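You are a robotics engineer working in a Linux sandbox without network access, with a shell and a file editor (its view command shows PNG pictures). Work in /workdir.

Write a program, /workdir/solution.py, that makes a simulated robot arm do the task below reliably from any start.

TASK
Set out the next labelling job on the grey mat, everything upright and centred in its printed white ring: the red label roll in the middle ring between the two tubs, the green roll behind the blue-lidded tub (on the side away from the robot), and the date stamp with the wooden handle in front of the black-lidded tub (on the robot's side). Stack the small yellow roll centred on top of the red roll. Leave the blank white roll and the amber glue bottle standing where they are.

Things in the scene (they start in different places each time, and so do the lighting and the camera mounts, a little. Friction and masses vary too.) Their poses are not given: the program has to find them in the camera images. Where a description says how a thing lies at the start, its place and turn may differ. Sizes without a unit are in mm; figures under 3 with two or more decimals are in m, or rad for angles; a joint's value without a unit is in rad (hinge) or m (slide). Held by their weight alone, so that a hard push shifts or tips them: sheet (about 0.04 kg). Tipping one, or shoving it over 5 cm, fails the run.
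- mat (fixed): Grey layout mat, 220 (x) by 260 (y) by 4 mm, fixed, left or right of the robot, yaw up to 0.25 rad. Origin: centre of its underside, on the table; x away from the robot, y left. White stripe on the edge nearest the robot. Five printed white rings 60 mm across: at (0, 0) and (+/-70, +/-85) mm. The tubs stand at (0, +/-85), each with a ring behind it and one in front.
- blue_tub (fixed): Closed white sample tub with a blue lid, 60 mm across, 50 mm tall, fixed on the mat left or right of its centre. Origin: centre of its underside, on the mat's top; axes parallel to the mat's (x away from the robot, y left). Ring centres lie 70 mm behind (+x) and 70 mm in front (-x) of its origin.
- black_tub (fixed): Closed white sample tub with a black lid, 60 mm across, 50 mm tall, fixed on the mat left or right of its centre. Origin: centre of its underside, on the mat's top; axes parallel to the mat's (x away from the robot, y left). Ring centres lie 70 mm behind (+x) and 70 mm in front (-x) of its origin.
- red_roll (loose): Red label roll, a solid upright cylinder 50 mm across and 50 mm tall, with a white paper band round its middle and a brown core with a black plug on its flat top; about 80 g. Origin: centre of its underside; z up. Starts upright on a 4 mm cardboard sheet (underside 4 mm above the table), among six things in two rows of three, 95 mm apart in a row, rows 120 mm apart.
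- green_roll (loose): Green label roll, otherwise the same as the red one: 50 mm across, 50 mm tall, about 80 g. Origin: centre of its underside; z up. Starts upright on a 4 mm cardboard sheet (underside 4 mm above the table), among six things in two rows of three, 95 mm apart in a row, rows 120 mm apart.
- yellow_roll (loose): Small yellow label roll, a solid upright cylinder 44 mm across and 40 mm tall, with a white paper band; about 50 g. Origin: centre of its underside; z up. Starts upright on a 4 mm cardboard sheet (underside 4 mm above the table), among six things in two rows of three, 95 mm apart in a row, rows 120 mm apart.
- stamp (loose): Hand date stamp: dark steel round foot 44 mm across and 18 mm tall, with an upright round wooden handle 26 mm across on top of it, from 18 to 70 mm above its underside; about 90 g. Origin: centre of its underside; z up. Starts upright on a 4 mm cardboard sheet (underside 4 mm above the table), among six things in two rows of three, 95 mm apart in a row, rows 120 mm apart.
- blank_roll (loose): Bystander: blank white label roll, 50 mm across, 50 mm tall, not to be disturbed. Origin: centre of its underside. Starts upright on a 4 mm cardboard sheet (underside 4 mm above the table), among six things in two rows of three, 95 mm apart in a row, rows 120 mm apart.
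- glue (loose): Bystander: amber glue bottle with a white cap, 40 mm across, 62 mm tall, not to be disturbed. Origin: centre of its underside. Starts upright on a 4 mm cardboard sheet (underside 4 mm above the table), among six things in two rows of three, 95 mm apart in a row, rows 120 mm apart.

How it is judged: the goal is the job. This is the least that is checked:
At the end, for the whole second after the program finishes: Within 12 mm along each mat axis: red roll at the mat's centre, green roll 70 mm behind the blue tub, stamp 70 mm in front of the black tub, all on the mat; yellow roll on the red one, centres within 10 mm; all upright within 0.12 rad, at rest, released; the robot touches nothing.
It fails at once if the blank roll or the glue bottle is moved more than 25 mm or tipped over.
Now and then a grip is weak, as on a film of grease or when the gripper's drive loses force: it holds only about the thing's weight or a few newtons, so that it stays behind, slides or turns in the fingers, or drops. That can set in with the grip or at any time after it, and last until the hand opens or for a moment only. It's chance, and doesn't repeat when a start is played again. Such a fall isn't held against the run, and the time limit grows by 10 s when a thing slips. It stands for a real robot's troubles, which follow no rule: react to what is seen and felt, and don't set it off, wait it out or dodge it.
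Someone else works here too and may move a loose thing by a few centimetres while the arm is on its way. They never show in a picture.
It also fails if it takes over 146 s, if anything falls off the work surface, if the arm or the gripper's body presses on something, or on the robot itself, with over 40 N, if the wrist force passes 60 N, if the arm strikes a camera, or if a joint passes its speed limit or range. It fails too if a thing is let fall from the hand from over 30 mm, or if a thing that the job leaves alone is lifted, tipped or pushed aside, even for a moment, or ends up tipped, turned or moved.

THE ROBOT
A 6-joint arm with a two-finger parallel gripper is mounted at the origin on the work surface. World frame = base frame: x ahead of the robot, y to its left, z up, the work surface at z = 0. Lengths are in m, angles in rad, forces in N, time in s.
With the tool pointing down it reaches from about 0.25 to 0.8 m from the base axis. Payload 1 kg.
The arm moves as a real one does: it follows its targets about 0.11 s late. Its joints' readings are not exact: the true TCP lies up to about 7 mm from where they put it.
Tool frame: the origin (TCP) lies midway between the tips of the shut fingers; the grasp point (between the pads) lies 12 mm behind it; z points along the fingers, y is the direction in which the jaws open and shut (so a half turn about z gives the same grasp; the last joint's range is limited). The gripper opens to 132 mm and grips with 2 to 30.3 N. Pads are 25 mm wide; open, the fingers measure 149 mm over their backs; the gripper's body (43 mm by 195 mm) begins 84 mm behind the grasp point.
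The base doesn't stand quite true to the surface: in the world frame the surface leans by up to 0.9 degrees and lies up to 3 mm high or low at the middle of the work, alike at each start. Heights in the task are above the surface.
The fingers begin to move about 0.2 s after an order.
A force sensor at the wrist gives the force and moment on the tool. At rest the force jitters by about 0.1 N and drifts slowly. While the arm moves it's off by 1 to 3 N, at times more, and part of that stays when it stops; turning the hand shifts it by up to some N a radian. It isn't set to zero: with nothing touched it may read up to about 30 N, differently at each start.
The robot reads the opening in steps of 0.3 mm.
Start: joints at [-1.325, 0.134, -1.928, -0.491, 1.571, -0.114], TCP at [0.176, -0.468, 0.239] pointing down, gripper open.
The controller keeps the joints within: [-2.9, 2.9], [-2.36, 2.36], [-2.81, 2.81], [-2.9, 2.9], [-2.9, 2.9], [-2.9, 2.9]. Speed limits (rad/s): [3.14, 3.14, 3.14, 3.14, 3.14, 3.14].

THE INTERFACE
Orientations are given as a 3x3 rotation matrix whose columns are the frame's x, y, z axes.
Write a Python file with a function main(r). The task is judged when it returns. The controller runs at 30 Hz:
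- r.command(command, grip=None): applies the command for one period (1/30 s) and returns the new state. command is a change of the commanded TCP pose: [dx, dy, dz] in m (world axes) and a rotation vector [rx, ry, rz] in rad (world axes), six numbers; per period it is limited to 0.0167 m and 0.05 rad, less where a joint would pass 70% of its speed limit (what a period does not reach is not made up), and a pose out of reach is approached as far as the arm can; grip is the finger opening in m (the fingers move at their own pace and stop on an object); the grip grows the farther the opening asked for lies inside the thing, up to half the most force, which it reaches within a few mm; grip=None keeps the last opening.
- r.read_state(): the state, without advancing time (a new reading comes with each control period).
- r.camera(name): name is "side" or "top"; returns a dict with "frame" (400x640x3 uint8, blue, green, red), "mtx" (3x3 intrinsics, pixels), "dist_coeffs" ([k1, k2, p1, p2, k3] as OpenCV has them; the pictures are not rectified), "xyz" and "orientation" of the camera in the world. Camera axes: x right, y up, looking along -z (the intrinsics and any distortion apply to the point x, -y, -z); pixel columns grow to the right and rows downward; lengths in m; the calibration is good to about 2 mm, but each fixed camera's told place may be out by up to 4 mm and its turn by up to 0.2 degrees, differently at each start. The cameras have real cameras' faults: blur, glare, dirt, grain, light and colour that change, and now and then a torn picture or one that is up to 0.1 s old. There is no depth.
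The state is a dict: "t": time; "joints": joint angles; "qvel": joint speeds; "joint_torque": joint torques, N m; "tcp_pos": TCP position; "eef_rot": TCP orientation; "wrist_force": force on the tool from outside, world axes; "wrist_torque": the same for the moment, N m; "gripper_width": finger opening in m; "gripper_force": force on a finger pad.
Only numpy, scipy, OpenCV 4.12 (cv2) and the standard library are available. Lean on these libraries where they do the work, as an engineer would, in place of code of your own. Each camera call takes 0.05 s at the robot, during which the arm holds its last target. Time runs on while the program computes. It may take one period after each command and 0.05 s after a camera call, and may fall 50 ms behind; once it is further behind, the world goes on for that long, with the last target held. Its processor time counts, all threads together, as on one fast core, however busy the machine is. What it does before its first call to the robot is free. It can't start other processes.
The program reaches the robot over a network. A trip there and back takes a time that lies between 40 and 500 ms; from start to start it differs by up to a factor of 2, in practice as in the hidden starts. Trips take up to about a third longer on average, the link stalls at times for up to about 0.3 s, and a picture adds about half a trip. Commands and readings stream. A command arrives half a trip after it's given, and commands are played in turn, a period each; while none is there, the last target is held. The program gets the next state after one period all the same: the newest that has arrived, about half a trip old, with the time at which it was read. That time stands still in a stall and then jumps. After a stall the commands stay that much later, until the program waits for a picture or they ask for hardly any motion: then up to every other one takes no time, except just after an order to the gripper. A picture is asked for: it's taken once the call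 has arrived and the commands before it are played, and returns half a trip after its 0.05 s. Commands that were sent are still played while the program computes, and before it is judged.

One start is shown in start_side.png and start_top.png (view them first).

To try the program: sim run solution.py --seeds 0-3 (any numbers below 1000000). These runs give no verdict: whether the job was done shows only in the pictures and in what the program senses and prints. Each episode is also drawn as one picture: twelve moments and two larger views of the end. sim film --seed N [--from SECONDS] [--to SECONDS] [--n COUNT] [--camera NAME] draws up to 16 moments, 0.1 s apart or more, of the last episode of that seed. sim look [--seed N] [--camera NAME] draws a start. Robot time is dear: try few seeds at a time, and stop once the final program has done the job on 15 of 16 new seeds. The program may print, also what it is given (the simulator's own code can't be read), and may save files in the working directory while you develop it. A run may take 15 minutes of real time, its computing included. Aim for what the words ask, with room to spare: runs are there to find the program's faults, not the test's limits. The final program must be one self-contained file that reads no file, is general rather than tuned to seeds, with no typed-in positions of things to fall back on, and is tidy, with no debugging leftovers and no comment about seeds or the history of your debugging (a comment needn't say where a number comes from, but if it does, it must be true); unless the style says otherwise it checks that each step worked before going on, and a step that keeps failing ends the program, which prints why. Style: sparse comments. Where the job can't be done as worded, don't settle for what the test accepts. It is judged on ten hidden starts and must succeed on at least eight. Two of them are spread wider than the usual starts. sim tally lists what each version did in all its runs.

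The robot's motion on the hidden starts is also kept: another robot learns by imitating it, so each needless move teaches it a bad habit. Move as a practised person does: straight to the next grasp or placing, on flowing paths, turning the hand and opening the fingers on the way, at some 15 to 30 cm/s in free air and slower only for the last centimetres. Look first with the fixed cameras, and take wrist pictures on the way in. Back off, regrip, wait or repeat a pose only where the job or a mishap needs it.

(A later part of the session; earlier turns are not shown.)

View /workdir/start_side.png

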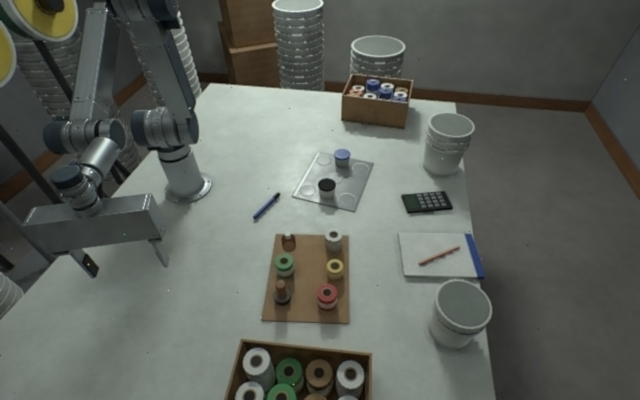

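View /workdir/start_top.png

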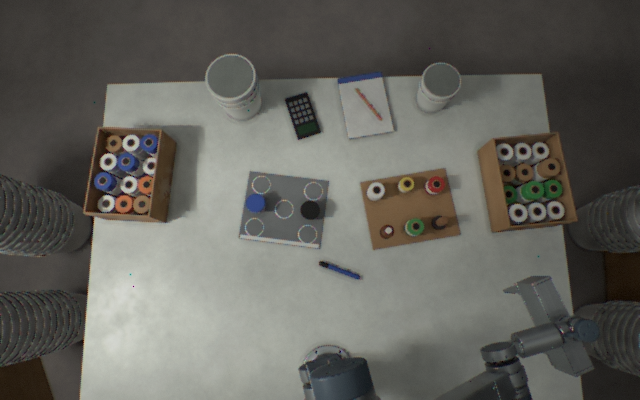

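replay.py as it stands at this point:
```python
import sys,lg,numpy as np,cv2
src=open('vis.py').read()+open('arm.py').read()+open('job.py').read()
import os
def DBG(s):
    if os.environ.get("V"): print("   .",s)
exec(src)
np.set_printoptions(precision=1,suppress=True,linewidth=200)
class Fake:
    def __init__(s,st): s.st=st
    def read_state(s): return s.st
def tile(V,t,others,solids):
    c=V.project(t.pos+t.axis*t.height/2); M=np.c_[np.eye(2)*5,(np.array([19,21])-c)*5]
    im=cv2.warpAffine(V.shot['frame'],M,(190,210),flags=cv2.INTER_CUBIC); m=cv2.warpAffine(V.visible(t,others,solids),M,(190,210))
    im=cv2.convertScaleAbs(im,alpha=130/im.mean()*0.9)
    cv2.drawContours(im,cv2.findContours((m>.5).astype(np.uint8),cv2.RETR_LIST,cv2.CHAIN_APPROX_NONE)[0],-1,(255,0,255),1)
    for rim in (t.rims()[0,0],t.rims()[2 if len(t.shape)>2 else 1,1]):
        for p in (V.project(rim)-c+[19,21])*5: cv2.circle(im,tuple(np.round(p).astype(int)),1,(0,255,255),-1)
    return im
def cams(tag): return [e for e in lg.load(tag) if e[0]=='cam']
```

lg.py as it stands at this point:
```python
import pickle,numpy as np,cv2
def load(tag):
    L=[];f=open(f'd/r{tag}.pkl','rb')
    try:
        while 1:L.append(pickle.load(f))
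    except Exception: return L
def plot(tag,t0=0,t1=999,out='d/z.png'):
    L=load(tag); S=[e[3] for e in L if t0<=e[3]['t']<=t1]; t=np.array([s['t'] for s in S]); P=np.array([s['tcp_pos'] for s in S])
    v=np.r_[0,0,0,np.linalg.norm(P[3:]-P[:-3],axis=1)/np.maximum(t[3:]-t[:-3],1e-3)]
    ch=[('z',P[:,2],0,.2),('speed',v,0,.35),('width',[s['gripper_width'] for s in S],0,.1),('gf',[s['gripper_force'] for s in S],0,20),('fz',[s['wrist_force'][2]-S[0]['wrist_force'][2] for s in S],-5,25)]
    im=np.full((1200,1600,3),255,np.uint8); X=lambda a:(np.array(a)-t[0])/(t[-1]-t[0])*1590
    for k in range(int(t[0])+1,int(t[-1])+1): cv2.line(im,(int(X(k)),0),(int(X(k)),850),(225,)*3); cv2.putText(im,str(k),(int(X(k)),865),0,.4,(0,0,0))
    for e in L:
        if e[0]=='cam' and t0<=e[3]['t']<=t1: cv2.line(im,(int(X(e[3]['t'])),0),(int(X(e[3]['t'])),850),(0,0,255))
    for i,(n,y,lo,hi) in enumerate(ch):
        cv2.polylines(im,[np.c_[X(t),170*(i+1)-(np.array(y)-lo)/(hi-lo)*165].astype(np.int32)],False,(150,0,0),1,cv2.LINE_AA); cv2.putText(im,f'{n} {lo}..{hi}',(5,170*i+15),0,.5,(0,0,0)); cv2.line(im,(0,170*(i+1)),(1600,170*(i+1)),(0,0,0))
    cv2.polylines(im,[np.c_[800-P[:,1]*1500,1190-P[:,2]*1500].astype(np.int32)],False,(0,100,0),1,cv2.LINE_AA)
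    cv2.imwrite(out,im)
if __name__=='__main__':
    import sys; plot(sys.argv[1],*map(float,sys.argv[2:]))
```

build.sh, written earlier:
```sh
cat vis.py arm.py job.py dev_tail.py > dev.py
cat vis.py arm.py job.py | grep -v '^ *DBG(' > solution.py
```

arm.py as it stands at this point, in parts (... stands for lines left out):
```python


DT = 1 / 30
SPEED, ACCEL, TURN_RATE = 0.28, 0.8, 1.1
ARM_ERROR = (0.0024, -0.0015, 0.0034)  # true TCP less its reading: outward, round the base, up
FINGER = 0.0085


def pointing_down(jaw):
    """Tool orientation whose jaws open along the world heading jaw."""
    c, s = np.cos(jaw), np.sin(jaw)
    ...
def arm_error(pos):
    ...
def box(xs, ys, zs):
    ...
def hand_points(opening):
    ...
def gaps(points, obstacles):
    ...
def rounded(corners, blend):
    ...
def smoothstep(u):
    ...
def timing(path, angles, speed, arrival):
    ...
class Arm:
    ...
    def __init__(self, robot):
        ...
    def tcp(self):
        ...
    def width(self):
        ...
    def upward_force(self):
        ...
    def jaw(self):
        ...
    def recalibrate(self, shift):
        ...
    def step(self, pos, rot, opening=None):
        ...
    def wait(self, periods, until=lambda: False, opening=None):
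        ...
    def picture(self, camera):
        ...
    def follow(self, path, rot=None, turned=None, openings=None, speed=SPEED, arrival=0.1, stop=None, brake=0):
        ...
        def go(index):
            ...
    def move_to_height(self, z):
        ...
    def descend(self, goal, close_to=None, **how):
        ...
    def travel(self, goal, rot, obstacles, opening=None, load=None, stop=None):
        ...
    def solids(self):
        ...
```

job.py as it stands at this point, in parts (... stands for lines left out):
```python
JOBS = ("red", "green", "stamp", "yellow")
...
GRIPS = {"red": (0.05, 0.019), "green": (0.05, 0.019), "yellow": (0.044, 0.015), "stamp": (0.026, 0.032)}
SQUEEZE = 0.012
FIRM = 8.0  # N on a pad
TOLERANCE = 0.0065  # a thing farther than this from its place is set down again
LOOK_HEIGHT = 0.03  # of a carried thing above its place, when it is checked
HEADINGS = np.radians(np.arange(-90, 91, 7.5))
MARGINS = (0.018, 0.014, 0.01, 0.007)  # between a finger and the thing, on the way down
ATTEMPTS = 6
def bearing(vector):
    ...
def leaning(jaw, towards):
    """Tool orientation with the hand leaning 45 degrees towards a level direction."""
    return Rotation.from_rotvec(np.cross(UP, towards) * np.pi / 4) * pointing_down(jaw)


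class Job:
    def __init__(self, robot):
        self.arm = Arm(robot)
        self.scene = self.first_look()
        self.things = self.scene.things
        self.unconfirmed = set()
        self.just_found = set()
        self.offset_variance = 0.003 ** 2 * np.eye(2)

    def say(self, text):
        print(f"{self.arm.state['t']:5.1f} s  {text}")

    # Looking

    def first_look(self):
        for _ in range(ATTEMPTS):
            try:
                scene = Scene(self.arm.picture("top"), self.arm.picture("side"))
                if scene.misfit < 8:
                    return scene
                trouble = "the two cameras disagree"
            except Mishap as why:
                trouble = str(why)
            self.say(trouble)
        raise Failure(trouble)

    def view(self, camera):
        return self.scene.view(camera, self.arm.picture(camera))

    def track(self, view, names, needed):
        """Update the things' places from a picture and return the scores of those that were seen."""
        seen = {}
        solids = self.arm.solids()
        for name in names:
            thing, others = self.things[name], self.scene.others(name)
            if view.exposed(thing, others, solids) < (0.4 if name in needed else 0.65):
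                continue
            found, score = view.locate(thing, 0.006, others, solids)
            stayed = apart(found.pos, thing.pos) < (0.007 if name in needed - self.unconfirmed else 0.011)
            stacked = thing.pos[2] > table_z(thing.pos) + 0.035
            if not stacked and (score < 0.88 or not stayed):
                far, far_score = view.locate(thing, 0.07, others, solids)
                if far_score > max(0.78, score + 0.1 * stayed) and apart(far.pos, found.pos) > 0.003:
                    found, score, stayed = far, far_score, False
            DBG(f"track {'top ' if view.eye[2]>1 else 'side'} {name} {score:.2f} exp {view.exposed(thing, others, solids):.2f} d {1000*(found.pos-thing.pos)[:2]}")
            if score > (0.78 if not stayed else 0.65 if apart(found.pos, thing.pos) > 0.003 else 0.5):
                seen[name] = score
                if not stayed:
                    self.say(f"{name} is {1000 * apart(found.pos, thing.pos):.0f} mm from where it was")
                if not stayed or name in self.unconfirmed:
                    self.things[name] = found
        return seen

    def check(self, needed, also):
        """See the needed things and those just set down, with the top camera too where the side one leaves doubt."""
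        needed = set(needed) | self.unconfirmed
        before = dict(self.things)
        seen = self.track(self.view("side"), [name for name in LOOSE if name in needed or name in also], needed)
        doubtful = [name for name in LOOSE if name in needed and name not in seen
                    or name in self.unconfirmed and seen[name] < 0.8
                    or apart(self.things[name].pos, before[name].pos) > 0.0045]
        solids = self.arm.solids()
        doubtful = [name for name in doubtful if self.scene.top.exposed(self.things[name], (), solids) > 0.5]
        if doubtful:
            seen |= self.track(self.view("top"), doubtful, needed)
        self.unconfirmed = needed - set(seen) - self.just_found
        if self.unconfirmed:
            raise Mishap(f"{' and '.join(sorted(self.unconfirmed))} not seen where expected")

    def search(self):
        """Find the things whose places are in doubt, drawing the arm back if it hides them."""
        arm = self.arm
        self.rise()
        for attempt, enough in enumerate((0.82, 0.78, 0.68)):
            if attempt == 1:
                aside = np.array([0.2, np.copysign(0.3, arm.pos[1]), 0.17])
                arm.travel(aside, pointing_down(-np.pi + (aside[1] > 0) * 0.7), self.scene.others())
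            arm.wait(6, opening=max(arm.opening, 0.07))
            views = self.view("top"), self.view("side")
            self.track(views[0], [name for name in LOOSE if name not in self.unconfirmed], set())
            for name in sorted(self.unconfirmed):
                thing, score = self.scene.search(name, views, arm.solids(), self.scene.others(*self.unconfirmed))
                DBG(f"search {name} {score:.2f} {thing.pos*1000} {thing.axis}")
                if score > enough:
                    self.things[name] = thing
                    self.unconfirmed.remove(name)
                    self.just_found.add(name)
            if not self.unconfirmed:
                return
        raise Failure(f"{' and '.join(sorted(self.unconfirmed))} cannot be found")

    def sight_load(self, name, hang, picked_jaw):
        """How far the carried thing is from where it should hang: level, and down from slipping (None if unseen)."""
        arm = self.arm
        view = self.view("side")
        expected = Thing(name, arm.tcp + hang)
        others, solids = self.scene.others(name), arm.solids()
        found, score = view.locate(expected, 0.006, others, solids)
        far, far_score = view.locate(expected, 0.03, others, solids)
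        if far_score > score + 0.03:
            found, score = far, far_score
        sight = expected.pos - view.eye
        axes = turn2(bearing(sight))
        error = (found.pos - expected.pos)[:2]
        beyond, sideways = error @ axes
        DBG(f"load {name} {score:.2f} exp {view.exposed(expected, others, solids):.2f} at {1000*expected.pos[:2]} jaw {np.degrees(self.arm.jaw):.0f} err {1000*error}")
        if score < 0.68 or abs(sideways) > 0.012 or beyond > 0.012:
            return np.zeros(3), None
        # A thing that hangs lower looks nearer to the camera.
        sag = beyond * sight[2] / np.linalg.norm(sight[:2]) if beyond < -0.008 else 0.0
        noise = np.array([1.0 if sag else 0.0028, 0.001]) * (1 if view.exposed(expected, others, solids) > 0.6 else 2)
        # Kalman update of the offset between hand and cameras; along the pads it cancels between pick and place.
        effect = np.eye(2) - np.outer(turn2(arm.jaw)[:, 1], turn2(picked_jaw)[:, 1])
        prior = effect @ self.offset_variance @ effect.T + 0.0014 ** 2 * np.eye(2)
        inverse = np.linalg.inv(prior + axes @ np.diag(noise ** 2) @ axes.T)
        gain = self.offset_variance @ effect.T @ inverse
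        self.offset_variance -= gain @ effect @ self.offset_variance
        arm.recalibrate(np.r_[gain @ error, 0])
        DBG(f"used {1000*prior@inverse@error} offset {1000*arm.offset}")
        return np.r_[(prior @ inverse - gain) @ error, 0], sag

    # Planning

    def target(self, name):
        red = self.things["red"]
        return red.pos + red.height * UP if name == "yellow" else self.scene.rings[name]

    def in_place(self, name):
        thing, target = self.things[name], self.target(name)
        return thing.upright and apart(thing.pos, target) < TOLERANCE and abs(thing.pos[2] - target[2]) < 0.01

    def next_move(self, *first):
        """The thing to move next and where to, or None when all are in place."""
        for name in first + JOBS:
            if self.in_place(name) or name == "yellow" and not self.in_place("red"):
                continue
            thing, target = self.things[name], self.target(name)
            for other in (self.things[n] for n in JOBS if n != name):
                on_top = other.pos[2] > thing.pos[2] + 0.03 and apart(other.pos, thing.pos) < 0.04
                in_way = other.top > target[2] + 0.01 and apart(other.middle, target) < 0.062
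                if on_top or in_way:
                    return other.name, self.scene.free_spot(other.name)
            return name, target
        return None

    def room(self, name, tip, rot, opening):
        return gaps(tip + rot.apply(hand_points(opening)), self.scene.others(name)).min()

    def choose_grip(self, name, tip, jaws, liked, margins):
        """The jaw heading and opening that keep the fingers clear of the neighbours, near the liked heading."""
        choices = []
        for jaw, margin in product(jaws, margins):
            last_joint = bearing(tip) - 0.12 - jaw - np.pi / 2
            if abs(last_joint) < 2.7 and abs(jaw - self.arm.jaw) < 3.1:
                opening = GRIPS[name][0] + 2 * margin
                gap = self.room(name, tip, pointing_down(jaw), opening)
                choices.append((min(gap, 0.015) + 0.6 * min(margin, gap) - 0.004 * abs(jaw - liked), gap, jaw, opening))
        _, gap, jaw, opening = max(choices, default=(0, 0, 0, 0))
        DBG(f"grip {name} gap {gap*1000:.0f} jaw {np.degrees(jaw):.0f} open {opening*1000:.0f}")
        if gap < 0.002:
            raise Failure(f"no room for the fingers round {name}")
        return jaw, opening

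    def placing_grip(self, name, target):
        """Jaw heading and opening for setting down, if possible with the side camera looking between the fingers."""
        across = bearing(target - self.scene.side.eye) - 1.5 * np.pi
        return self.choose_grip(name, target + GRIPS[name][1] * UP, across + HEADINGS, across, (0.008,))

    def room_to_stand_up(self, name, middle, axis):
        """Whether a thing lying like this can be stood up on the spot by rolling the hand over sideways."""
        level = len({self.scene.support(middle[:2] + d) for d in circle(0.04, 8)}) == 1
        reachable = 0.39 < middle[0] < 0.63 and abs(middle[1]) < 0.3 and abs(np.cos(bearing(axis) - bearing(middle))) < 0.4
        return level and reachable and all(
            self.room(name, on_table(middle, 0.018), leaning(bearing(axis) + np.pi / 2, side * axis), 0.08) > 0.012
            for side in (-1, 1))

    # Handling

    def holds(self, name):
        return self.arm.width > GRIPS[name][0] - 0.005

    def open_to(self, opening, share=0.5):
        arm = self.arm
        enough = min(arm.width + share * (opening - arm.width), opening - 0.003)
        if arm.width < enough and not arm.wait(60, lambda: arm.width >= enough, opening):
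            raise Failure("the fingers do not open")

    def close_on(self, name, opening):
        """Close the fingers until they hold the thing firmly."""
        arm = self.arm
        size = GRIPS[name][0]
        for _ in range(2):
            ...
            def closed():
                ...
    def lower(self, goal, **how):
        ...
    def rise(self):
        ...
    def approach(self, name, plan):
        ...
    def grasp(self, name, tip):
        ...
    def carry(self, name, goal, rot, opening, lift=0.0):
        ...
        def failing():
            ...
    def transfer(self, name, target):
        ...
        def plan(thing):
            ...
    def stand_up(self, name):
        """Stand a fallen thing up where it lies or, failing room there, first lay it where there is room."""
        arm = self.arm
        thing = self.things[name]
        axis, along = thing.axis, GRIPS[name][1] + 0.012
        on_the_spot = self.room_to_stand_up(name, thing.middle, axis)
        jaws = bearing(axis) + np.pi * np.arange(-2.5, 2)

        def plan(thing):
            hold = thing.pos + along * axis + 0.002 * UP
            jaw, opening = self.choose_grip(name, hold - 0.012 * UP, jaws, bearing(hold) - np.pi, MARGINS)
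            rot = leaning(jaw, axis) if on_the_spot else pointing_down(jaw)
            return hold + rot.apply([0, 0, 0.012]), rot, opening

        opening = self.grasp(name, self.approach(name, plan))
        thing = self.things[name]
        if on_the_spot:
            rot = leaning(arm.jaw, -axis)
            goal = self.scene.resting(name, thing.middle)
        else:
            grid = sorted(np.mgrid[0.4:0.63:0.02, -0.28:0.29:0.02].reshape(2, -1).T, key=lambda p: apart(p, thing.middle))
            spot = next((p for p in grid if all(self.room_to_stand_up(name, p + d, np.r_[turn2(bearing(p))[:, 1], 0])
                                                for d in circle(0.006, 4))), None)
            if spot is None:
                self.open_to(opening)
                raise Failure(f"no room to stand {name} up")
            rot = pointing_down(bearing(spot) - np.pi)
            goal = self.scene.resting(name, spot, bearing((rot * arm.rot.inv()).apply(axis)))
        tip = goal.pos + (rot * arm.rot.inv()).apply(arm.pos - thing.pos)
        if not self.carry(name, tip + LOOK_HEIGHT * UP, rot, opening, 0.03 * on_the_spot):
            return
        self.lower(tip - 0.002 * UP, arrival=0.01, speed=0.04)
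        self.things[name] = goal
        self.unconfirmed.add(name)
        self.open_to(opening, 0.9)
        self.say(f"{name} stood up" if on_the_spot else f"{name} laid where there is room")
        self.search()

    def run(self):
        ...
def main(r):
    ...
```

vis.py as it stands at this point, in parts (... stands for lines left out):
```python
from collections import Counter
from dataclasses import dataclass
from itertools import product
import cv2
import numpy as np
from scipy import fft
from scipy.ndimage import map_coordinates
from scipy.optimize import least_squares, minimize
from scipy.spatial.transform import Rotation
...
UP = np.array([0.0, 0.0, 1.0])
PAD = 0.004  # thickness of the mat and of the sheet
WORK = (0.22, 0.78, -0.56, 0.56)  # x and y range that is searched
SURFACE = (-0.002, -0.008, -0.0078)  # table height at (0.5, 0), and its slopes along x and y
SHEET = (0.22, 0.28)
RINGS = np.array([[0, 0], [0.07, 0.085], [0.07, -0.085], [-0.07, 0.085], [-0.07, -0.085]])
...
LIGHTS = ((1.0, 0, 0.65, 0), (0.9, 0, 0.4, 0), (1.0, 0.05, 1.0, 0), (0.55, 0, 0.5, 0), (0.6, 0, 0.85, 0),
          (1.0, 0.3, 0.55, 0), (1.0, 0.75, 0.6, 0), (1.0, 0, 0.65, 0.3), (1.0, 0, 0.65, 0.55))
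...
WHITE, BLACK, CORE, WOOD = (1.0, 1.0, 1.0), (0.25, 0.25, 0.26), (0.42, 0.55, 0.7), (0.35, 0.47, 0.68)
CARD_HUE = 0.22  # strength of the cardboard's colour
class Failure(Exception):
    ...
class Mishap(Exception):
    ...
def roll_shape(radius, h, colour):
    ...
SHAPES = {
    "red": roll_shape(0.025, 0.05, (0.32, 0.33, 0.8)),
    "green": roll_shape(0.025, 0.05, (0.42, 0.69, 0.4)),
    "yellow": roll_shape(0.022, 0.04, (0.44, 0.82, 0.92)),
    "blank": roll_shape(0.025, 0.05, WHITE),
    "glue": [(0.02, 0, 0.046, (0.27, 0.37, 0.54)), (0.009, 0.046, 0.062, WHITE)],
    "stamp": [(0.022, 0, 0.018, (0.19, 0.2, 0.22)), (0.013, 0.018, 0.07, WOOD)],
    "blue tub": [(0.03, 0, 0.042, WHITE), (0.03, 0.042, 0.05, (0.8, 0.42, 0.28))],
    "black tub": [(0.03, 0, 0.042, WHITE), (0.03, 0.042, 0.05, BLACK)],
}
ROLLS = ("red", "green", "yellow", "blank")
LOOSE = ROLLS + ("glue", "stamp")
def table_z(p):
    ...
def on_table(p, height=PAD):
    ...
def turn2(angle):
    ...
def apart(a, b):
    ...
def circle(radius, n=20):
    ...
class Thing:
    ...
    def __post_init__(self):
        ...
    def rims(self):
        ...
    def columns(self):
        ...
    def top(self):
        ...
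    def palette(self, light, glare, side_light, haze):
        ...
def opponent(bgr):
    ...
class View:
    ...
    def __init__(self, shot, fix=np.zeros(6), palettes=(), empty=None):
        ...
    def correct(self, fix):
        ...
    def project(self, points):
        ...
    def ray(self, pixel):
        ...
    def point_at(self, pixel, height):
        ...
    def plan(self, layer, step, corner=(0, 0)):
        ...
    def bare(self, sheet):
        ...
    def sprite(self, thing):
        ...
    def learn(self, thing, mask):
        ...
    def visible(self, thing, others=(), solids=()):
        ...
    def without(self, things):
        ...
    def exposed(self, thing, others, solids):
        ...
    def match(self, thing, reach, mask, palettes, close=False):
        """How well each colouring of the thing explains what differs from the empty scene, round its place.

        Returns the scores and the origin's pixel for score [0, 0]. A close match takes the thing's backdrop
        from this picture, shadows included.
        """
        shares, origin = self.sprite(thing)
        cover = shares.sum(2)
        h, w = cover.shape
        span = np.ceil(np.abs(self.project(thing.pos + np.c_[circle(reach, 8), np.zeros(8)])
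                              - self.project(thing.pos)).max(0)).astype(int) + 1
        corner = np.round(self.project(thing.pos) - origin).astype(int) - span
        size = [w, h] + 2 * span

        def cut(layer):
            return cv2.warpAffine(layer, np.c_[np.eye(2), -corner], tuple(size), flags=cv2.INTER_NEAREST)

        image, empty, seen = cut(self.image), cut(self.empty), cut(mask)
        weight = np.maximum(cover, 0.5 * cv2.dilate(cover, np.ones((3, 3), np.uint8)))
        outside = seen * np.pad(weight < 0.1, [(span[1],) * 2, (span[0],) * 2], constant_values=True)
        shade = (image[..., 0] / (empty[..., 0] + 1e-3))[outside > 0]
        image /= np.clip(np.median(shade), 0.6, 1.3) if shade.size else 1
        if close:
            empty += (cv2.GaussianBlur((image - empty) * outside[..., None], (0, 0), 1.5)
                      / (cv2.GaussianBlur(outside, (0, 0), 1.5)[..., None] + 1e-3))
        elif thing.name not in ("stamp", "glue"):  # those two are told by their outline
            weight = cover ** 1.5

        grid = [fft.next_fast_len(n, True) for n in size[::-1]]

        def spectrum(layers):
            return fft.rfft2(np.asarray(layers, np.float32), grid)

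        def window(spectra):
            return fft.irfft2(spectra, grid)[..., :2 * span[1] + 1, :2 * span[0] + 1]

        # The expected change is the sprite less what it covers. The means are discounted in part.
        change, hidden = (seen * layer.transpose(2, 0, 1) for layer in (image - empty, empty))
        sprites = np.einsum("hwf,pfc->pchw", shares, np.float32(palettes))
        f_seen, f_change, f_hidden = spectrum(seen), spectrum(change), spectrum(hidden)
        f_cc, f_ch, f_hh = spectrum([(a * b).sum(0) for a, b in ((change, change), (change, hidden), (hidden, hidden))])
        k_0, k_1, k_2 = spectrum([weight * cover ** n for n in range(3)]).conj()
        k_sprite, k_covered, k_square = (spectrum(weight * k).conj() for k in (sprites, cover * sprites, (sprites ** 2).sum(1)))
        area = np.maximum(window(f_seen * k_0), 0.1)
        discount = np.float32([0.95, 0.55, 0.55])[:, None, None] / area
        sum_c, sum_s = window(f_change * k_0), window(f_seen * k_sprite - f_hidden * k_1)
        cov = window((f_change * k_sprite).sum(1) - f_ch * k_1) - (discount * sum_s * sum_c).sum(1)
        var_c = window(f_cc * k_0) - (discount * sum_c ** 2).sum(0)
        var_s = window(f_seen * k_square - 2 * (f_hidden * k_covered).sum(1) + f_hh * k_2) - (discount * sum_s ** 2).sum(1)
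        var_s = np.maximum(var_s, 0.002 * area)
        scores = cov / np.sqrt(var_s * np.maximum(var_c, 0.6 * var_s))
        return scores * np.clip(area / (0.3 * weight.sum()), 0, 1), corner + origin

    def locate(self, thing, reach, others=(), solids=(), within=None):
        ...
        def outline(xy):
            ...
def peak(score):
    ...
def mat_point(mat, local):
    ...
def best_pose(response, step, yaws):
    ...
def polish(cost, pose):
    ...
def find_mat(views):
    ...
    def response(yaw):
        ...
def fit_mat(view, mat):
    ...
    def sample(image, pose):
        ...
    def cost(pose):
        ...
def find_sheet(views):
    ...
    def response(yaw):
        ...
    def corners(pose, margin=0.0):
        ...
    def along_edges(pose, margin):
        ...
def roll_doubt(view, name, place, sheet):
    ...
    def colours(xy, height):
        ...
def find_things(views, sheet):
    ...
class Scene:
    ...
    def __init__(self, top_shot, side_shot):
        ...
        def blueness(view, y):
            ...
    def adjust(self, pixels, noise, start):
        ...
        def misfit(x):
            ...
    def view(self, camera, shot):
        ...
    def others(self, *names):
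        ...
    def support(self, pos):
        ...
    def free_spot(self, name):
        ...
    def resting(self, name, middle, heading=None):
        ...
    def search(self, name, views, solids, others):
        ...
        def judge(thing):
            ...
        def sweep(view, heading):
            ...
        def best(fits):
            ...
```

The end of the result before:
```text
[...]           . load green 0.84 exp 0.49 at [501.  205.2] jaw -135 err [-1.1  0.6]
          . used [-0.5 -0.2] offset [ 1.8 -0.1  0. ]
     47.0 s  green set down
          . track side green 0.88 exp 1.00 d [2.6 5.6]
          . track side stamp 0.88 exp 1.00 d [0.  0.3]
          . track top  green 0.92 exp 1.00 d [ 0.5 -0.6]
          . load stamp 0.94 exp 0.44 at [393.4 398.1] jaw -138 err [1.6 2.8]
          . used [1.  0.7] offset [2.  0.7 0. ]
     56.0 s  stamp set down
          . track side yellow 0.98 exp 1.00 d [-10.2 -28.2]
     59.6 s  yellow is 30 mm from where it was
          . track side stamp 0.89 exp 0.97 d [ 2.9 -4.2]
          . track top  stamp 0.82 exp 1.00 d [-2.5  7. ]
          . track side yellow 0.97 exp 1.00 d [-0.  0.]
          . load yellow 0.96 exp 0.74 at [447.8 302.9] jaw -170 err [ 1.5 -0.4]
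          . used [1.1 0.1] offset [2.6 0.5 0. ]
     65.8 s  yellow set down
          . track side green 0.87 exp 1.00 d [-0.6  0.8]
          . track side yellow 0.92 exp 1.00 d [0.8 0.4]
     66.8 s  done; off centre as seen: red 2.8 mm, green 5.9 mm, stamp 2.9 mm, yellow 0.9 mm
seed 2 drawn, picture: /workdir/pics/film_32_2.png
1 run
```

```bash
cd /workdir; sim film --seed 2 --from 5 --to 27 --n 16 --camera side
```

```text
picture: /workdir/pics/part_0_2.png
```

View /workdir/pics/part_0_2.png

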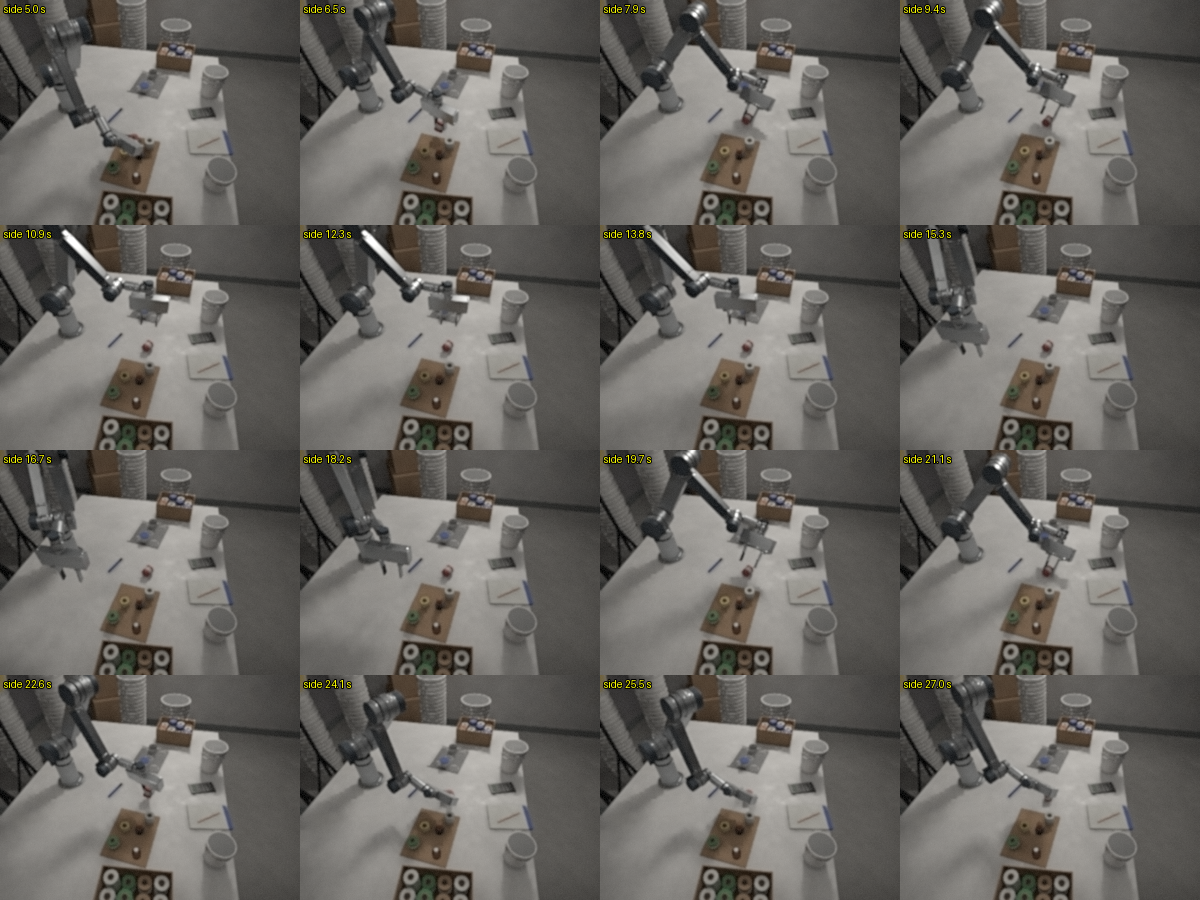

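```bash
cd /workdir; cat > kin.py <<'E'
from replay import *
import glob,pickle
D=[]
for run,f in enumerate(sorted(glob.glob('d/r[0-9]*.pkl'))+sorted(glob.glob('d/old/r*.pkl'))):
    L=[];h=open(f,'rb')
    try:
        while 1:L.append(pickle.load(h))
    except Exception: pass
    if 'old' in f and os.path.getsize(f)==os.path.getsize('d/'+f[6:]): continue
    C=[e for e in L if e[0]=='cam']; sc=Scene(C[0][2],C[1][2]); pick=None; prev=None; pend={}; grabs=0
    for e in L[2:]:
        st=e[3]
        if e[0]=='cmd':
            if st['gripper_force']>1 and pick is None: pick=st; grabs+=1
            if st['gripper_force']==0 and pick is not None:
                if apart(prev['tcp_pos'],pick['tcp_pos'])>.1 and pick['eef_rot'][2,2]<-.99 and prev['eef_rot'][2,2]<-.99:
                    n=min(JOBS,key=lambda n:apart(sc.things[n].pos,pick['tcp_pos'])); o=sc.things[n].pos
                    if apart(o,pick['tcp_pos'])<.012 and grabs==1: pend[n]=dict(run=run,n=n,o=o[:2],a=pick,b=prev,m={}); D.append(pend[n])
                    sc.things[n]=Thing(n,sc.rings.get(n,sc.things['red'].pos+.05*UP)); grabs=0
                pick=None
            prev=st
        elif st['gripper_force']==0:
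            V=sc.view(e[1],e[2]); sol=Arm(Fake(st)).solids()
            for n,d in pend.items():
                if V.exposed(sc.things[n],sc.others(n),sol)>.8 and len(d['m'].get(e[1],[]))<2:
                    t,s=V.locate(sc.things[n],.006,sc.others(n),sol)
                    if s>.8: d['m'].setdefault(e[1],[]).append(t.pos[:2])
D=[d for d in D if d['m']]; pickle.dump(D,open('d/kin.pkl','wb')); print(len(D))
E
cat > kin2.py <<'E'
from replay import *
import pickle
D=pickle.load(open('d/kin.pkl','rb')); runs=sorted({d['run'] for d in D})
def model(kind):
    def e(x,p):
        r=np.hypot(*p[:2]); R=turn2(bearing(p))
        if kind=='now': return R@ARM_ERROR[:2]
        if kind=='rt': return R@x[:2]
        if kind=='rt+': return R@(x[:2]+x[2:4]*(r-.55)*10)
        if kind=='rt+c': return R@(x[:2]+x[2:4]*(r-.55)*10)+x[4:6]
        if kind=='rt+tool': return R@(x[:2]+x[2:4]*(r-.55)*10)
    def res(x,raw=False):
        out=[]
        for d in D:
            c=x[8+2*runs.index(d['run']):][:2]; pa,pb=d['a']['eef_rot'][:2,0],d['b']['eef_rot'][:2,0]; ta,tb=d['a']['tcp_pos'][:2],d['b']['tcp_pos'][:2]
            pred=tb+e(x,tb)+c+pb*((d['o']-ta-e(x,ta)-c)@pa)
            if kind=='rt+tool': pred=pred+d['b']['eef_rot'][:2,1]*x[6]
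            top='top' in d['m']; m=np.mean(d['m']['top' if top else 'side'],0)
            out.append((m-pred)*1000 if raw else (m-pred)/(np.array([.001,.001]) if top else np.array([.0013,.003 if d['n']=='stamp' else .0018])))
        return np.array(out) if raw else np.r_[np.ravel(out),x[8:]/.002,x[:8]/.01]
    f=least_squares(res,np.zeros(8+2*len(runs)),x_scale=.001,loss='soft_l1',f_scale=2); r=res(f.x,True)
    print(kind,round(f.cost,1),f.x[:8]*1000,'rms',r.std(0),'c',f.x[8:].reshape(-1,2).std(0)*1000,[(n,r[[d['n']==n for d in D]].mean(0)) for n in JOBS])
for k in('now','rt','rt+','rt+c','rt+tool'): model(k)
E
python3 kin.py; python3 kin2.py; python3 - <<'E'
import lg,numpy as np
L=lg.load('25275'); F=np.array([e[3]['wrist_force'] for e in L]); F-=F[0]; n=np.linalg.norm(F,axis=1)
print([(round(L[i][3]['t'],1),round(n[i])) for i in range(0,len(L),3) if n[i]>12])
E
```

```bash
cd /workdir; (cat dev.py tip_tail.py | sed "s#d/r{tag}#d/t{tag}#"; echo "CASE=lambda j:('stamp',1,-0.9,(0.47,0.0))") > tip.py; sim run tip.py --seeds 7 > d/o3.txt;  (cat dev.py tip_tail.py | sed "s#d/r{tag}#d/t{tag}#"; echo "CASE=lambda j:('yellow',-1,0.8,(0.45,0.02))") > tip.py; sim run tip.py --seeds 5 >> d/o3.txt; grep -vE "\. grip|track| hue | res |None$|used|load" d/o3.txt
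```

```text
61
now 65.4 [0. 0. 0. 0. 0. 0. 0. 0.] rms [1.1 1.4] c [1.5 0.9] [('red', array([-0., -0.])), ('green', array([0.1, 1. ])), ('stamp', array([ 0.2, -0. ])), ('yellow', array([-0.4, -1. ]))]
rt 33.4 [ 2.   1.1 -0.   0.  -0.  -0.   0.   0. ] rms [0.7 1.1] c [1.7 0.9] [('red', array([0.1, 0.2])), ('green', array([-0. ,  0.4])), ('stamp', array([-0.2, -0.1])), ('yellow', array([-0.2, -0.8]))]
rt+ 33.3 [1.9 1.1 0.1 0.1 0.  0.  0.  0. ] rms [0.7 1.1] c [1.7 0.9] [('red', array([0.1, 0.2])), ('green', array([-0.1,  0.4])), ('stamp', array([-0.2, -0.1])), ('yellow', array([-0.2, -0.8]))]
rt+c 33.1 [ 2.   1.   0.1  0.1  0.1  0.4  0.  -0. ] rms [0.7 1.1] c [1.7 1. ] [('red', array([0.1, 0.2])), ('green', array([-0.1,  0.3])), ('stamp', array([-0.2, -0.1])), ('yellow', array([-0.2, -0.8]))]
rt+tool 33.2 [ 1.9  1.1  0.1  0.1  0.  -0.  -0.2  0. ] rms [0.7 1.1] c [1.7 0.9] [('red', array([0.1, 0.2])), ('green', array([-0.1,  0.3])), ('stamp', array([-0.2, -0.1])), ('yellow', array([-0.2, -0.8]))]
[(24.0, 16), (24.1, 26), (24.2, 26), (24.2, 20), (32.5, 17), (32.6, 23), (32.7, 23), (32.8, 13)]
```

```text
seed 7: ran (66.28 s, 6.14 s of it while the program computed)
  peaks (forces smoothed over 0.04 s; joint_speed as a share of its limit): {'wrist_N': 26.98, 'joint_speed': 0.59}
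  printed:
    log 00927
          . ident [80.2 83.6 75.2 84.1 83.7 83.3] [0 0 0 0 0 0] next [36.1 50.7 60.6 44.4 51.8 56.4]
    TEST laid stamp [462.3 -34.1  20.2] [0.2 1.  0. ]
          . search stamp 0.74 [461.9 -33.2  20.3] [-0.1  1.   0. ]
          . search stamp 0.75 [461.6 -30.7  20.3] [0. 1. 0.]
          . search stamp 0.78 [453.2 -27.8  20.3] [0.3 1.  0. ]
    TEST belief shifted red
     23.8 s  red is 30 mm from where it was
     30.1 s  red set down
     38.7 s  green set down
     47.3 s  stamp stood up
          . search stamp 0.93 [461.3  11.4  -1.8] [0. 0. 1.]
     55.7 s  stamp set down
     64.0 s  yellow set down
     64.9 s  done; off centre as seen: red 1.3 mm, green 1.6 mm, stamp 4.0 mm, yellow 2.8 mm
seed 7 drawn, picture: /workdir/pics/film_33_7.png
1 run
seed 5: ran (22.94 s, 5.31 s of it while the program computed)
  peaks (forces smoothed over 0.04 s; joint_speed as a share of its limit): {'wrist_N': 18.35, 'joint_speed': 0.46}
  printed:
    log 17314
          . ident [77.7 85.9 81.  74.3 79.4 81.2] [0 0 0 0 0 0] next [47.6 45.5 54.8 52.8 53.  54.9]
    TEST laid yellow [430.5  24.6  20.2] [ 1.  -0.2  0. ]
          . search yellow 0.60 [462.5 362.   21.3] [0.1 1.  0. ]
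          . search yellow 0.67 [464.  362.6  21.3] [0. 1. 0.]
          . search yellow 0.67 [462.4 362.4  21.3] [0.1 1.  0. ]
    Stopped: yellow cannot be found
seed 5 drawn, picture: /workdir/pics/film_34_5.png
1 run
```

```bash
cd /workdir; sed -i 's/ARM_ERROR = (0.0024, -0.0015,/ARM_ERROR = (0.002, 0.0011,/' arm.py; sed -i 's/0.003 \*\* 2 \* np.eye(2)/0.0025 ** 2 * np.eye(2)/' job.py; cat > t12.py <<'E'
from replay import *
import pickle
def ld(f):
    L=[];h=open(f,'rb')
    try:
        while 1:L.append(pickle.load(h))
    except Exception: return [e for e in L if e[0]=='cam']
rows=[]
for f,n,p,h in(('d/t17314.pkl','yellow',(.45,.02),-.2),('d/t00927.pkl','stamp',(.47,0),1.4),('d/r25275.pkl','red',(.505,-.064),1.15)):
    C=ld(f); sc=Scene(C[0][2],C[1][2]); E=[i for i,e in enumerate(C) if e[3]['tcp_pos'][0]<.22 and e[3]['t']>5 and e[1]=='top'][0]
    views=[sc.view(e[1],e[2]) for e in C[E:E+2]]; sol=Arm(Fake(C[E][3])).solids(); row=[]
    for V in views:
        t,s=V.locate(sc.resting(n,np.array(p),h),.03,sc.others(n),sol); print(n,s,t.middle*1000); row.append(tile(V,t,(),()))
        sh,o=V.sprite(t); inv=np.linalg.inv(np.array([[0.25, 0.45, 0.3], [0, -0.8, 0.8], [-0.7, 0.35, 0.35]]))
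        im=(sh@t.palette(*LIGHTS[0])@inv.T+(1-sh.sum(2))[...,None])*150
        row.append(cv2.warpAffine(im.astype(np.uint8),np.c_[np.eye(2)*5,(np.array([19,21])-o-V.project(t.middle)+V.project(t.pos))*5],(190,210)))
    import time;t0=time.time(); t,s=sc.search(n,views,sol,sc.others(n)); print('  search',s,t.middle*1000,t.axis*100,time.time()-t0)
    rows.append(np.hstack(row))
cv2.imwrite('d/z.png',cv2.resize(np.vstack(rows),None,fx=1.5,fy=1.5))
E
python3 t12.py
```

View /workdir/d/z.png

```text
yellow 0.7823279500007629 [489.1  -7.8  20.1]
yellow 0.6730943918228149 [419.2  -3.6  20.7]
  search 0.6655794084072113 [464.  382.6  21.3] [  0. 100.   0.] 1.7036681175231934
stamp 0.7341324090957642 [455.9  -1.7  20.4]
stamp 0.8644648194313049 [467.5   3.9  20.2]
  search 0.7484673857688904 [461.6   4.3  20.3] [  0. 100.   0.] 1.8285086154937744
red 0.9084689021110535 [505.5 -64.5  23.5]
red 0.8511415719985962 [505.9 -65.9  23.5]
  search 0.88840651512146 [505.4 -64.6  23.5] [40.7 91.4  0. ] 1.7382299900054932
```

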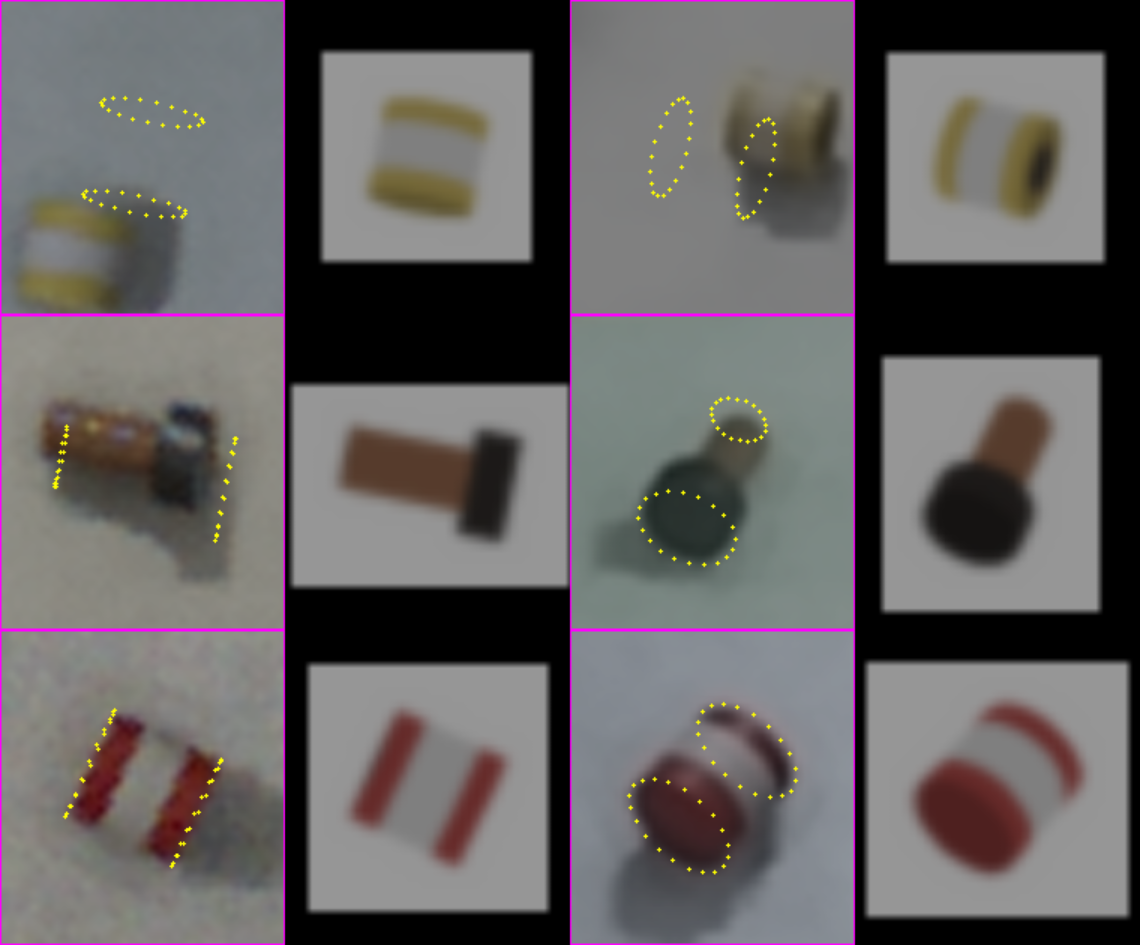

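```bash
cd /workdir; cat >> t12.py <<'E'
for f,n,p,h in(('d/t17314.pkl','yellow',(.45,.023),-.2),('d/t00927.pkl','stamp',(.467,0.004),1.4)):
    C=ld(f); sc=Scene(C[0][2],C[1][2]); E=[i for i,e in enumerate(C) if e[3]['tcp_pos'][0]<.22 and e[3]['t']>5 and e[1]=='top'][0]
    views=[sc.view(e[1],e[2]) for e in C[E:E+2]]
    for V in views:
        for q,reach in((p,.004),(p,.03)):
            t=sc.resting(n,np.array(q),h); s,o=V.match(t,reach,V.visible(t),[t.palette(*l) for l in LIGHTS]); print(n,reach,s.max((1,2))*100)
        u,v=V.project(t.middle).astype(int); print(V.image[v,u]*100,V.image[v-15,u]*100,V.empty[v-15,u]*100,V.image[v,u-15]*100,V.empty[v,u-15]*100)
E
python3 t12.py | tail -12
```

```text
yellow 0.004 [68.8 61.7 70.3 44.6 45.9 63.6 52.6 68.5 67.8]
yellow 0.03 [69.1 62.1 70.5 62.  60.4 68.4 81.2 68.8 68.1]
[103.3   4.1   3.7] [104.9   0.2  -0. ] [101.1   0.1   0.3] [102.5   0.1  -0.1] [100.9  -0.5   0. ]
yellow 0.004 [62.4 65.8 55.5 60.4 50.  62.7 59.1 62.5 62.7]
yellow 0.03 [62.4 66.1 55.5 66.  63.2 68.9 71.9 62.6 62.7]
[77.8  4.6 13.8] [102.3  -0.3  -0.1] [101.6   0.    0. ] [102.7  -0.3  -0.1] [102.3   0.3  -0.1]
stamp 0.004 [70.4 69.8 70.9 66.9 67.8 71.9 72.3 70.3 70.2]
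stamp 0.03 [70.6 70.  71.  67.  68.1 72.  73.9 70.5 70.3]
[57.4  9.9  5.2] [102.   -0.6  -0.4] [101.6  -1.2  -0.1] [94.6  0.1  0.8] [103.   -0.   -0.1]
stamp 0.004 [88.  85.6 87.  82.5 83.1 84.9 72.8 87.8 87.4]
stamp 0.03 [88.  85.3 87.  82.2 82.8 84.9 72.9 87.8 87.5]
[35.3 -0.3  2.2] [102.    0.1  -0.3] [100.9  -0.1  -0.1] [97.6 -1.3 -0.2] [98.7 -0.7  0.1]
```

```bash
cd /workdir; python3 - <<'E'
s=open('vis.py').read()
s=s.replace("""        change, hidden = (seen * layer.transpose(2, 0, 1) for layer in (image - empty, empty))
        sprites = np.einsum("hwf,pfc->pchw", shares, np.float32(palettes))
""","""        # Brightness counts for less on a lying thing, whose curved side is unevenly lit.
        emphasis = np.float32([1 if thing.upright else 0.35, 1, 1])
        change, hidden = (seen * (emphasis * layer).transpose(2, 0, 1) for layer in (image - empty, empty))
        sprites = np.einsum("hwf,pfc->pchw", shares, emphasis * np.float32(palettes))
""")
open('vis.py','w').write(s)
E
python3 t12.py | grep -v "^\["
```

```text
yellow 0.8593459725379944 [445.9  23.5  20.3]
yellow 0.7070816159248352 [445.8  19.3  20.3]
  search 0.7915598154067993 [445.8  23.4  20.3] [ 97.8 -20.8   0. ] 1.5404047966003418
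stamp 0.7747885584831238 [467.4   8.1  20.2]
stamp 0.8249517679214478 [467.8   2.9  20.2]
  search 0.8191024661064148 [466.9   7.3  20.2] [20.8 97.8  0. ] 1.553466558456421
red 0.9333247542381287 [505.5 -64.6  23.5]
red 0.856742262840271 [505.8 -64.2  23.5]
  search 0.8901156783103943 [505.6 -64.7  23.5] [40.7 91.4  0. ] 1.617931604385376
yellow 0.004 [85.7 83.1 85.  71.1 72.6 83.9 77.7 85.7 85.5]
yellow 0.03 [85.8 83.2 85.  71.3 72.8 83.9 77.7 85.7 85.5]
yellow 0.004 [64.1 69.5 59.6 66.7 60.4 69.4 66.7 68.4 68.5]
yellow 0.03 [64.  69.5 59.5 66.8 60.5 69.4 66.7 68.5 68.5]
stamp 0.004 [77.6 76.7 77.9 69.  70.9 77.7 73.3 77.6 77.4]
stamp 0.03 [77.7 76.8 78.  69.2 71.1 77.8 73.3 77.6 77.5]
stamp 0.004 [74.6 76.3 76.7 82.5 81.7 75.6 71.8 83.5 82.9]
stamp 0.03 [74.2 75.9 76.4 82.2 81.4 75.2 71.4 83.5 83. ]
```

```bash
cd /workdir; sed -i 's/enumerate((0.82, 0.78, 0.68))/enumerate((0.8, 0.73, 0.67))/' job.py; sh build.sh; (cat dev.py tip_tail.py | sed "s#d/r{tag}#d/t{tag}#"; echo "CASE=lambda j:('yellow',-1,0.8,(0.45,0.02))") > tip.py; sim run tip.py --seeds 5 > d/o3.txt; (cat dev.py tip_tail.py | sed "s#d/r{tag}#d/t{tag}#"; echo "CASE=lambda j:('green',1,-0.7,tuple(j.scene.mat[:2]+[-.03,0]))") > tip.py; sim run tip.py --seeds 3 >> d/o3.txt; grep -vE "\. grip|track| hue | res |None$|used|load" d/o3.txt
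```

```text
seed 5: ran (76.62 s, 7.89 s of it while the program computed)
  peaks (forces smoothed over 0.04 s; joint_speed as a share of its limit): {'wrist_N': 14.28, 'joint_speed': 0.46}
  printed:
    log 17314
          . ident [77.7 85.9 81.  74.3 79.4 81.2] [0 0 0 0 0 0] next [47.6 45.5 54.8 52.8 53.  54.9]
    TEST laid yellow [430.5  24.6  20.2] [ 1.  -0.2  0. ]
          . search yellow 0.62 [449.  363.   21.4] [0.5 0.9 0. ]
          . search yellow 0.79 [469.1  14.7  20.2] [-1.   0.3  0. ]
    TEST belief shifted red
    TEST belief shifted green
     21.6 s  red is 28 mm from where it was
     21.6 s  glue is 26 mm from where it was
     21.8 s  glue is 26 mm from where it was
     22.5 s  green is 30 mm from where it was
     27.6 s  red set down
     35.6 s  green set down
     45.0 s  stamp set down
     51.7 s  yellow laid where there is room
          . search yellow 0.74 [440.5  20.7  -1.7] [0. 0. 1.]
          . search yellow 0.88 [442.8  38.   20.3] [-0. -1.  0.]
     67.1 s  yellow stood up
          . search yellow 0.91 [444.3  17.2  -1.7] [0. 0. 1.]
     74.3 s  yellow set down
     75.2 s  done; off centre as seen: red 2.5 mm, green 0.9 mm, stamp 0.3 mm, yellow 1.7 mm
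seed 5 drawn, picture: /workdir/pics/film_35_5.png
1 run
seed 3: ran (23.5 s, 3.92 s of it while the program computed)
  peaks (forces smoothed over 0.04 s; joint_speed as a share of its limit): {'wrist_N': 6.72, 'joint_speed': 0.41}
  printed:
    log 57940
          . ident [80.7 83.5 77.4 87.1 87.  83.1] [0 0 0 0 0 0] next [39.4 52.8 57.7 51.8 64.1 56.1]
    TEST laid green [ 481.6 -248.9   28.8] [0.3 1.  0. ]
          . search green 0.73 [ 497.5 -229.3    3.8] [0. 0. 1.]
          . search green 0.92 [ 484.8 -248.4   28.8] [0.3 1.  0. ]
    TEST belief shifted red
    TEST belief shifted yellow
    Stopped: no room to stand green up
seed 3 drawn, picture: /workdir/pics/film_36_3.png
1 run
```

```bash
cd /workdir; python3 - <<'E'
s=open('job.py').read()
a=s.index("    def room_to_stand_up("); b=s.index("    # Handling")
s=s[:a]+'''    def room_to_stand_up(self, name, middle, axis):
        """The clearance for standing up a thing that lies like this, by rolling the hand over sideways."""
        supports = {self.scene.support(middle[:2] + d) for d in circle(0.034, 8)}
        sideways = abs(np.cos(bearing(axis) - bearing(middle))) < 0.4
        if len(supports) > 1 or not sideways or not (0.36 < middle[0] < 0.64 and abs(middle[1]) < 0.36):
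            return 0.0
        tip, jaw = on_table(middle, supports.pop() + 0.016), bearing(axis) + np.pi / 2
        return min(self.room(name, tip, leaning(jaw, side * axis), 0.08) for side in (-1, 1))

    def spot_to_stand_up(self, name):
        """The nearest place with room to stand the thing up."""
        grid = np.mgrid[0.38:0.63:0.02, -0.34:0.35:0.02].reshape(2, -1).T
        for spot in sorted(grid, key=lambda p: apart(p, self.things[name].middle)):
            axis = np.r_[turn2(bearing(spot))[:, 1], 0]
            if all(self.room_to_stand_up(name, spot + d, axis) > 0.008 for d in circle(0.008, 4)):
                return spot
        raise Failure(f"no room to stand {name} up")

'''+s[b:]
s=s.replace("        on_the_spot = self.room_to_stand_up(name, thing.middle, axis)\n","        on_the_spot = self.room_to_stand_up(name, thing.middle, axis) > 0.006\n        spot = None if on_the_spot else self.spot_to_stand_up(name)\n")
a=s.index("            grid = sorted("); b=s.index("            rot = pointing_down(bearing(spot)")
s=s[:a]+s[b:]
s=s.replace("        for name in first + JOBS:","        for name in [*first, *sorted(JOBS, key=lambda n: not self.things[n].upright)]:")
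open('job.py','w').write(s)
E
sh build.sh; (cat dev.py tip_tail.py | sed "s#d/r{tag}#d/t{tag}#"; echo "CASE=lambda j:('green',1,-0.7,tuple(j.scene.mat[:2]+[-.03,0]))") > tip.py; sim run tip.py --seeds 3 > d/o3.txt; sim run dev.py --seeds 11,14-20 >> d/o3.txt; grep -vE "\. grip|track| hue | res |None$|used|load|drawn|printed" d/o3.txt
```

```text
  peaks (forces smoothed over 0.04 s; joint_speed as a share of its limit): {'wrist_N': 1.15, 'joint_speed': 0.17}
    Traceback (most recent call last):
      File "/workdir/tip.py", line 1201, in main
        try: _main(R)
             ~~~~~^^^
      File "/workdir/tip.py", line 1172, in main
        job.run()
        ~~~~~~~^^
      File "/workdir/tip.py", line 1214, in run
        assert self.carry(name,tip+.03*UP,rot,op,.03)
               ~~~~~~~~~~^^^^^^^^^^^^^^^^^^^^^^^^^^^^
    AssertionError
    log 57940
          . ident [80.7 83.5 77.4 87.1 87.  83.1] [0 0 0 0 0 0] next [39.4 52.8 57.7 51.8 64.1 56.1]
      6.2 s  green stayed behind
1 run
seed 11: ran (35.76 s, 0.87 s of it while the program computed)
  peaks (forces smoothed over 0.04 s; joint_speed as a share of its limit): {'wrist_N': 8.35, 'joint_speed': 0.26}
    log 98853
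          . ident [75.7 87.4 76.6 85.4 77.3 80.4] [0 0 0 0 0 0] next [27.5 45.9 61.3 45.3 56.2 50.1]
      8.8 s  red set down
     17.3 s  green set down
     25.7 s  stamp set down
     33.5 s  yellow set down
     34.4 s  done; off centre as seen: red 3.4 mm, green 4.1 mm, stamp 2.1 mm, yellow 1.4 mm
seed 14: ran (39.58 s, 0.77 s of it while the program computed)
  peaks (forces smoothed over 0.04 s; joint_speed as a share of its limit): {'wrist_N': 7.21, 'joint_speed': 0.37}
    log 32416
          . ident [75.8 85.2 75.3 86.5 87.5 80.5] [0 0 0 0 0 0] next [35.2 50.1 55.8 53.2 55.5 47.2]
      9.0 s  red set down
     16.9 s  green set down
     20.3 s  the grip on stamp is weak: putting it back
     23.2 s  the grip on stamp is weak: putting it back
     29.3 s  stamp set down
     37.3 s  yellow set down
     38.2 s  done; off centre as seen: red 2.3 mm, green 0.8 mm, stamp 0.7 mm, yellow 1.1 mm
seed 15: ran (31.55 s, 0.69 s of it while the program computed)
  peaks (forces smoothed over 0.04 s; joint_speed as a share of its limit): {'wrist_N': 12.25, 'joint_speed': 0.37}
    log 81364
          . ident [83.5 87.8 82.9 89.7 88.8 85.9] [0 0 0 0 0 0] next [47.9 59.8 65.9 56.  67.5 62.2]
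      8.5 s  red set down
     16.0 s  green set down
     22.7 s  stamp set down
     29.4 s  yellow set down
     30.2 s  done; off centre as seen: red 0.6 mm, green 1.7 mm, stamp 0.7 mm, yellow 1.7 mm
seed 16: ran (38.81 s, 0.84 s of it while the program computed)
  peaks (forces smoothed over 0.04 s; joint_speed as a share of its limit): {'wrist_N': 17.39, 'joint_speed': 0.31}
    log 41840
          . ident [82.9 84.3 68.4 83.8 83.4 73.9] [0 0 0 0 0 0] next [35.8 39.4 52.4 50.7 61.2 47.7]
      9.7 s  red set down
     18.8 s  green set down
     27.6 s  stamp set down
     36.5 s  yellow set down
     37.4 s  done; off centre as seen: red 3.4 mm, green 1.3 mm, stamp 2.4 mm, yellow 1.6 mm
seed 17: ran (33.21 s, 0.74 s of it while the program computed)
  peaks (forces smoothed over 0.04 s; joint_speed as a share of its limit): {'wrist_N': 11.51, 'joint_speed': 0.41}
    log 09356
          . ident [83.8 85.  86.9 88.5 85.5 84.7] [0 0 0 0 0 0] next [35.8 57.9 60.4 50.7 67.8 62.9]
      8.6 s  red set down
     15.9 s  green set down
     24.2 s  stamp set down
     31.0 s  yellow set down
     31.9 s  done; off centre as seen: red 1.0 mm, green 4.3 mm, stamp 2.3 mm, yellow 1.2 mm
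seed 18: ran (34.92 s, 0.85 s of it while the program computed)
  peaks (forces smoothed over 0.04 s; joint_speed as a share of its limit): {'wrist_N': 27.88, 'joint_speed': 0.42}
    log 19175
          . ident [78.2 80.5 77.  85.2 83.1 85.4] [0 0 0 0 0 0] next [32.2 47.6 55.3 43.5 63.1 51.3]
      9.8 s  red set down
     18.0 s  green set down
     25.6 s  stamp set down
     32.5 s  yellow set down
     33.5 s  done; off centre as seen: red 1.6 mm, green 1.1 mm, stamp 2.9 mm, yellow 0.6 mm
seed 19: ran (36.19 s, 0.74 s of it while the program computed)
  peaks (forces smoothed over 0.04 s; joint_speed as a share of its limit): {'wrist_N': 13.15, 'joint_speed': 0.36}
    log 43787
          . ident [84.4 86.7 77.  83.7 85.5 76.1] [0 0 0 0 0 0] next [34.3 51.5 52.1 48.3 64.8 54.6]
      5.9 s  red stayed behind
     11.1 s  red set down
     19.6 s  green set down
     26.4 s  stamp set down
     34.0 s  yellow set down
     34.8 s  done; off centre as seen: red 1.2 mm, green 1.3 mm, stamp 1.0 mm, yellow 2.0 mm
seed 20: ran (33.71 s, 0.87 s of it while the program computed)
  peaks (forces smoothed over 0.04 s; joint_speed as a share of its limit): {'wrist_N': 12.33, 'joint_speed': 0.39}
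    log 41378
          . ident [80.6 82.8 76.2 82.3 86.9 82.8] [0 0 0 0 0 0] next [24.4 40.  53.  50.7 57.8 43.7]
      8.6 s  red set down
     15.9 s  green set down
     23.8 s  stamp set down
     31.5 s  yellow set down
     32.4 s  done; off centre as seen: red 0.9 mm, green 1.7 mm, stamp 3.1 mm, yellow 1.0 mm
8 run
```

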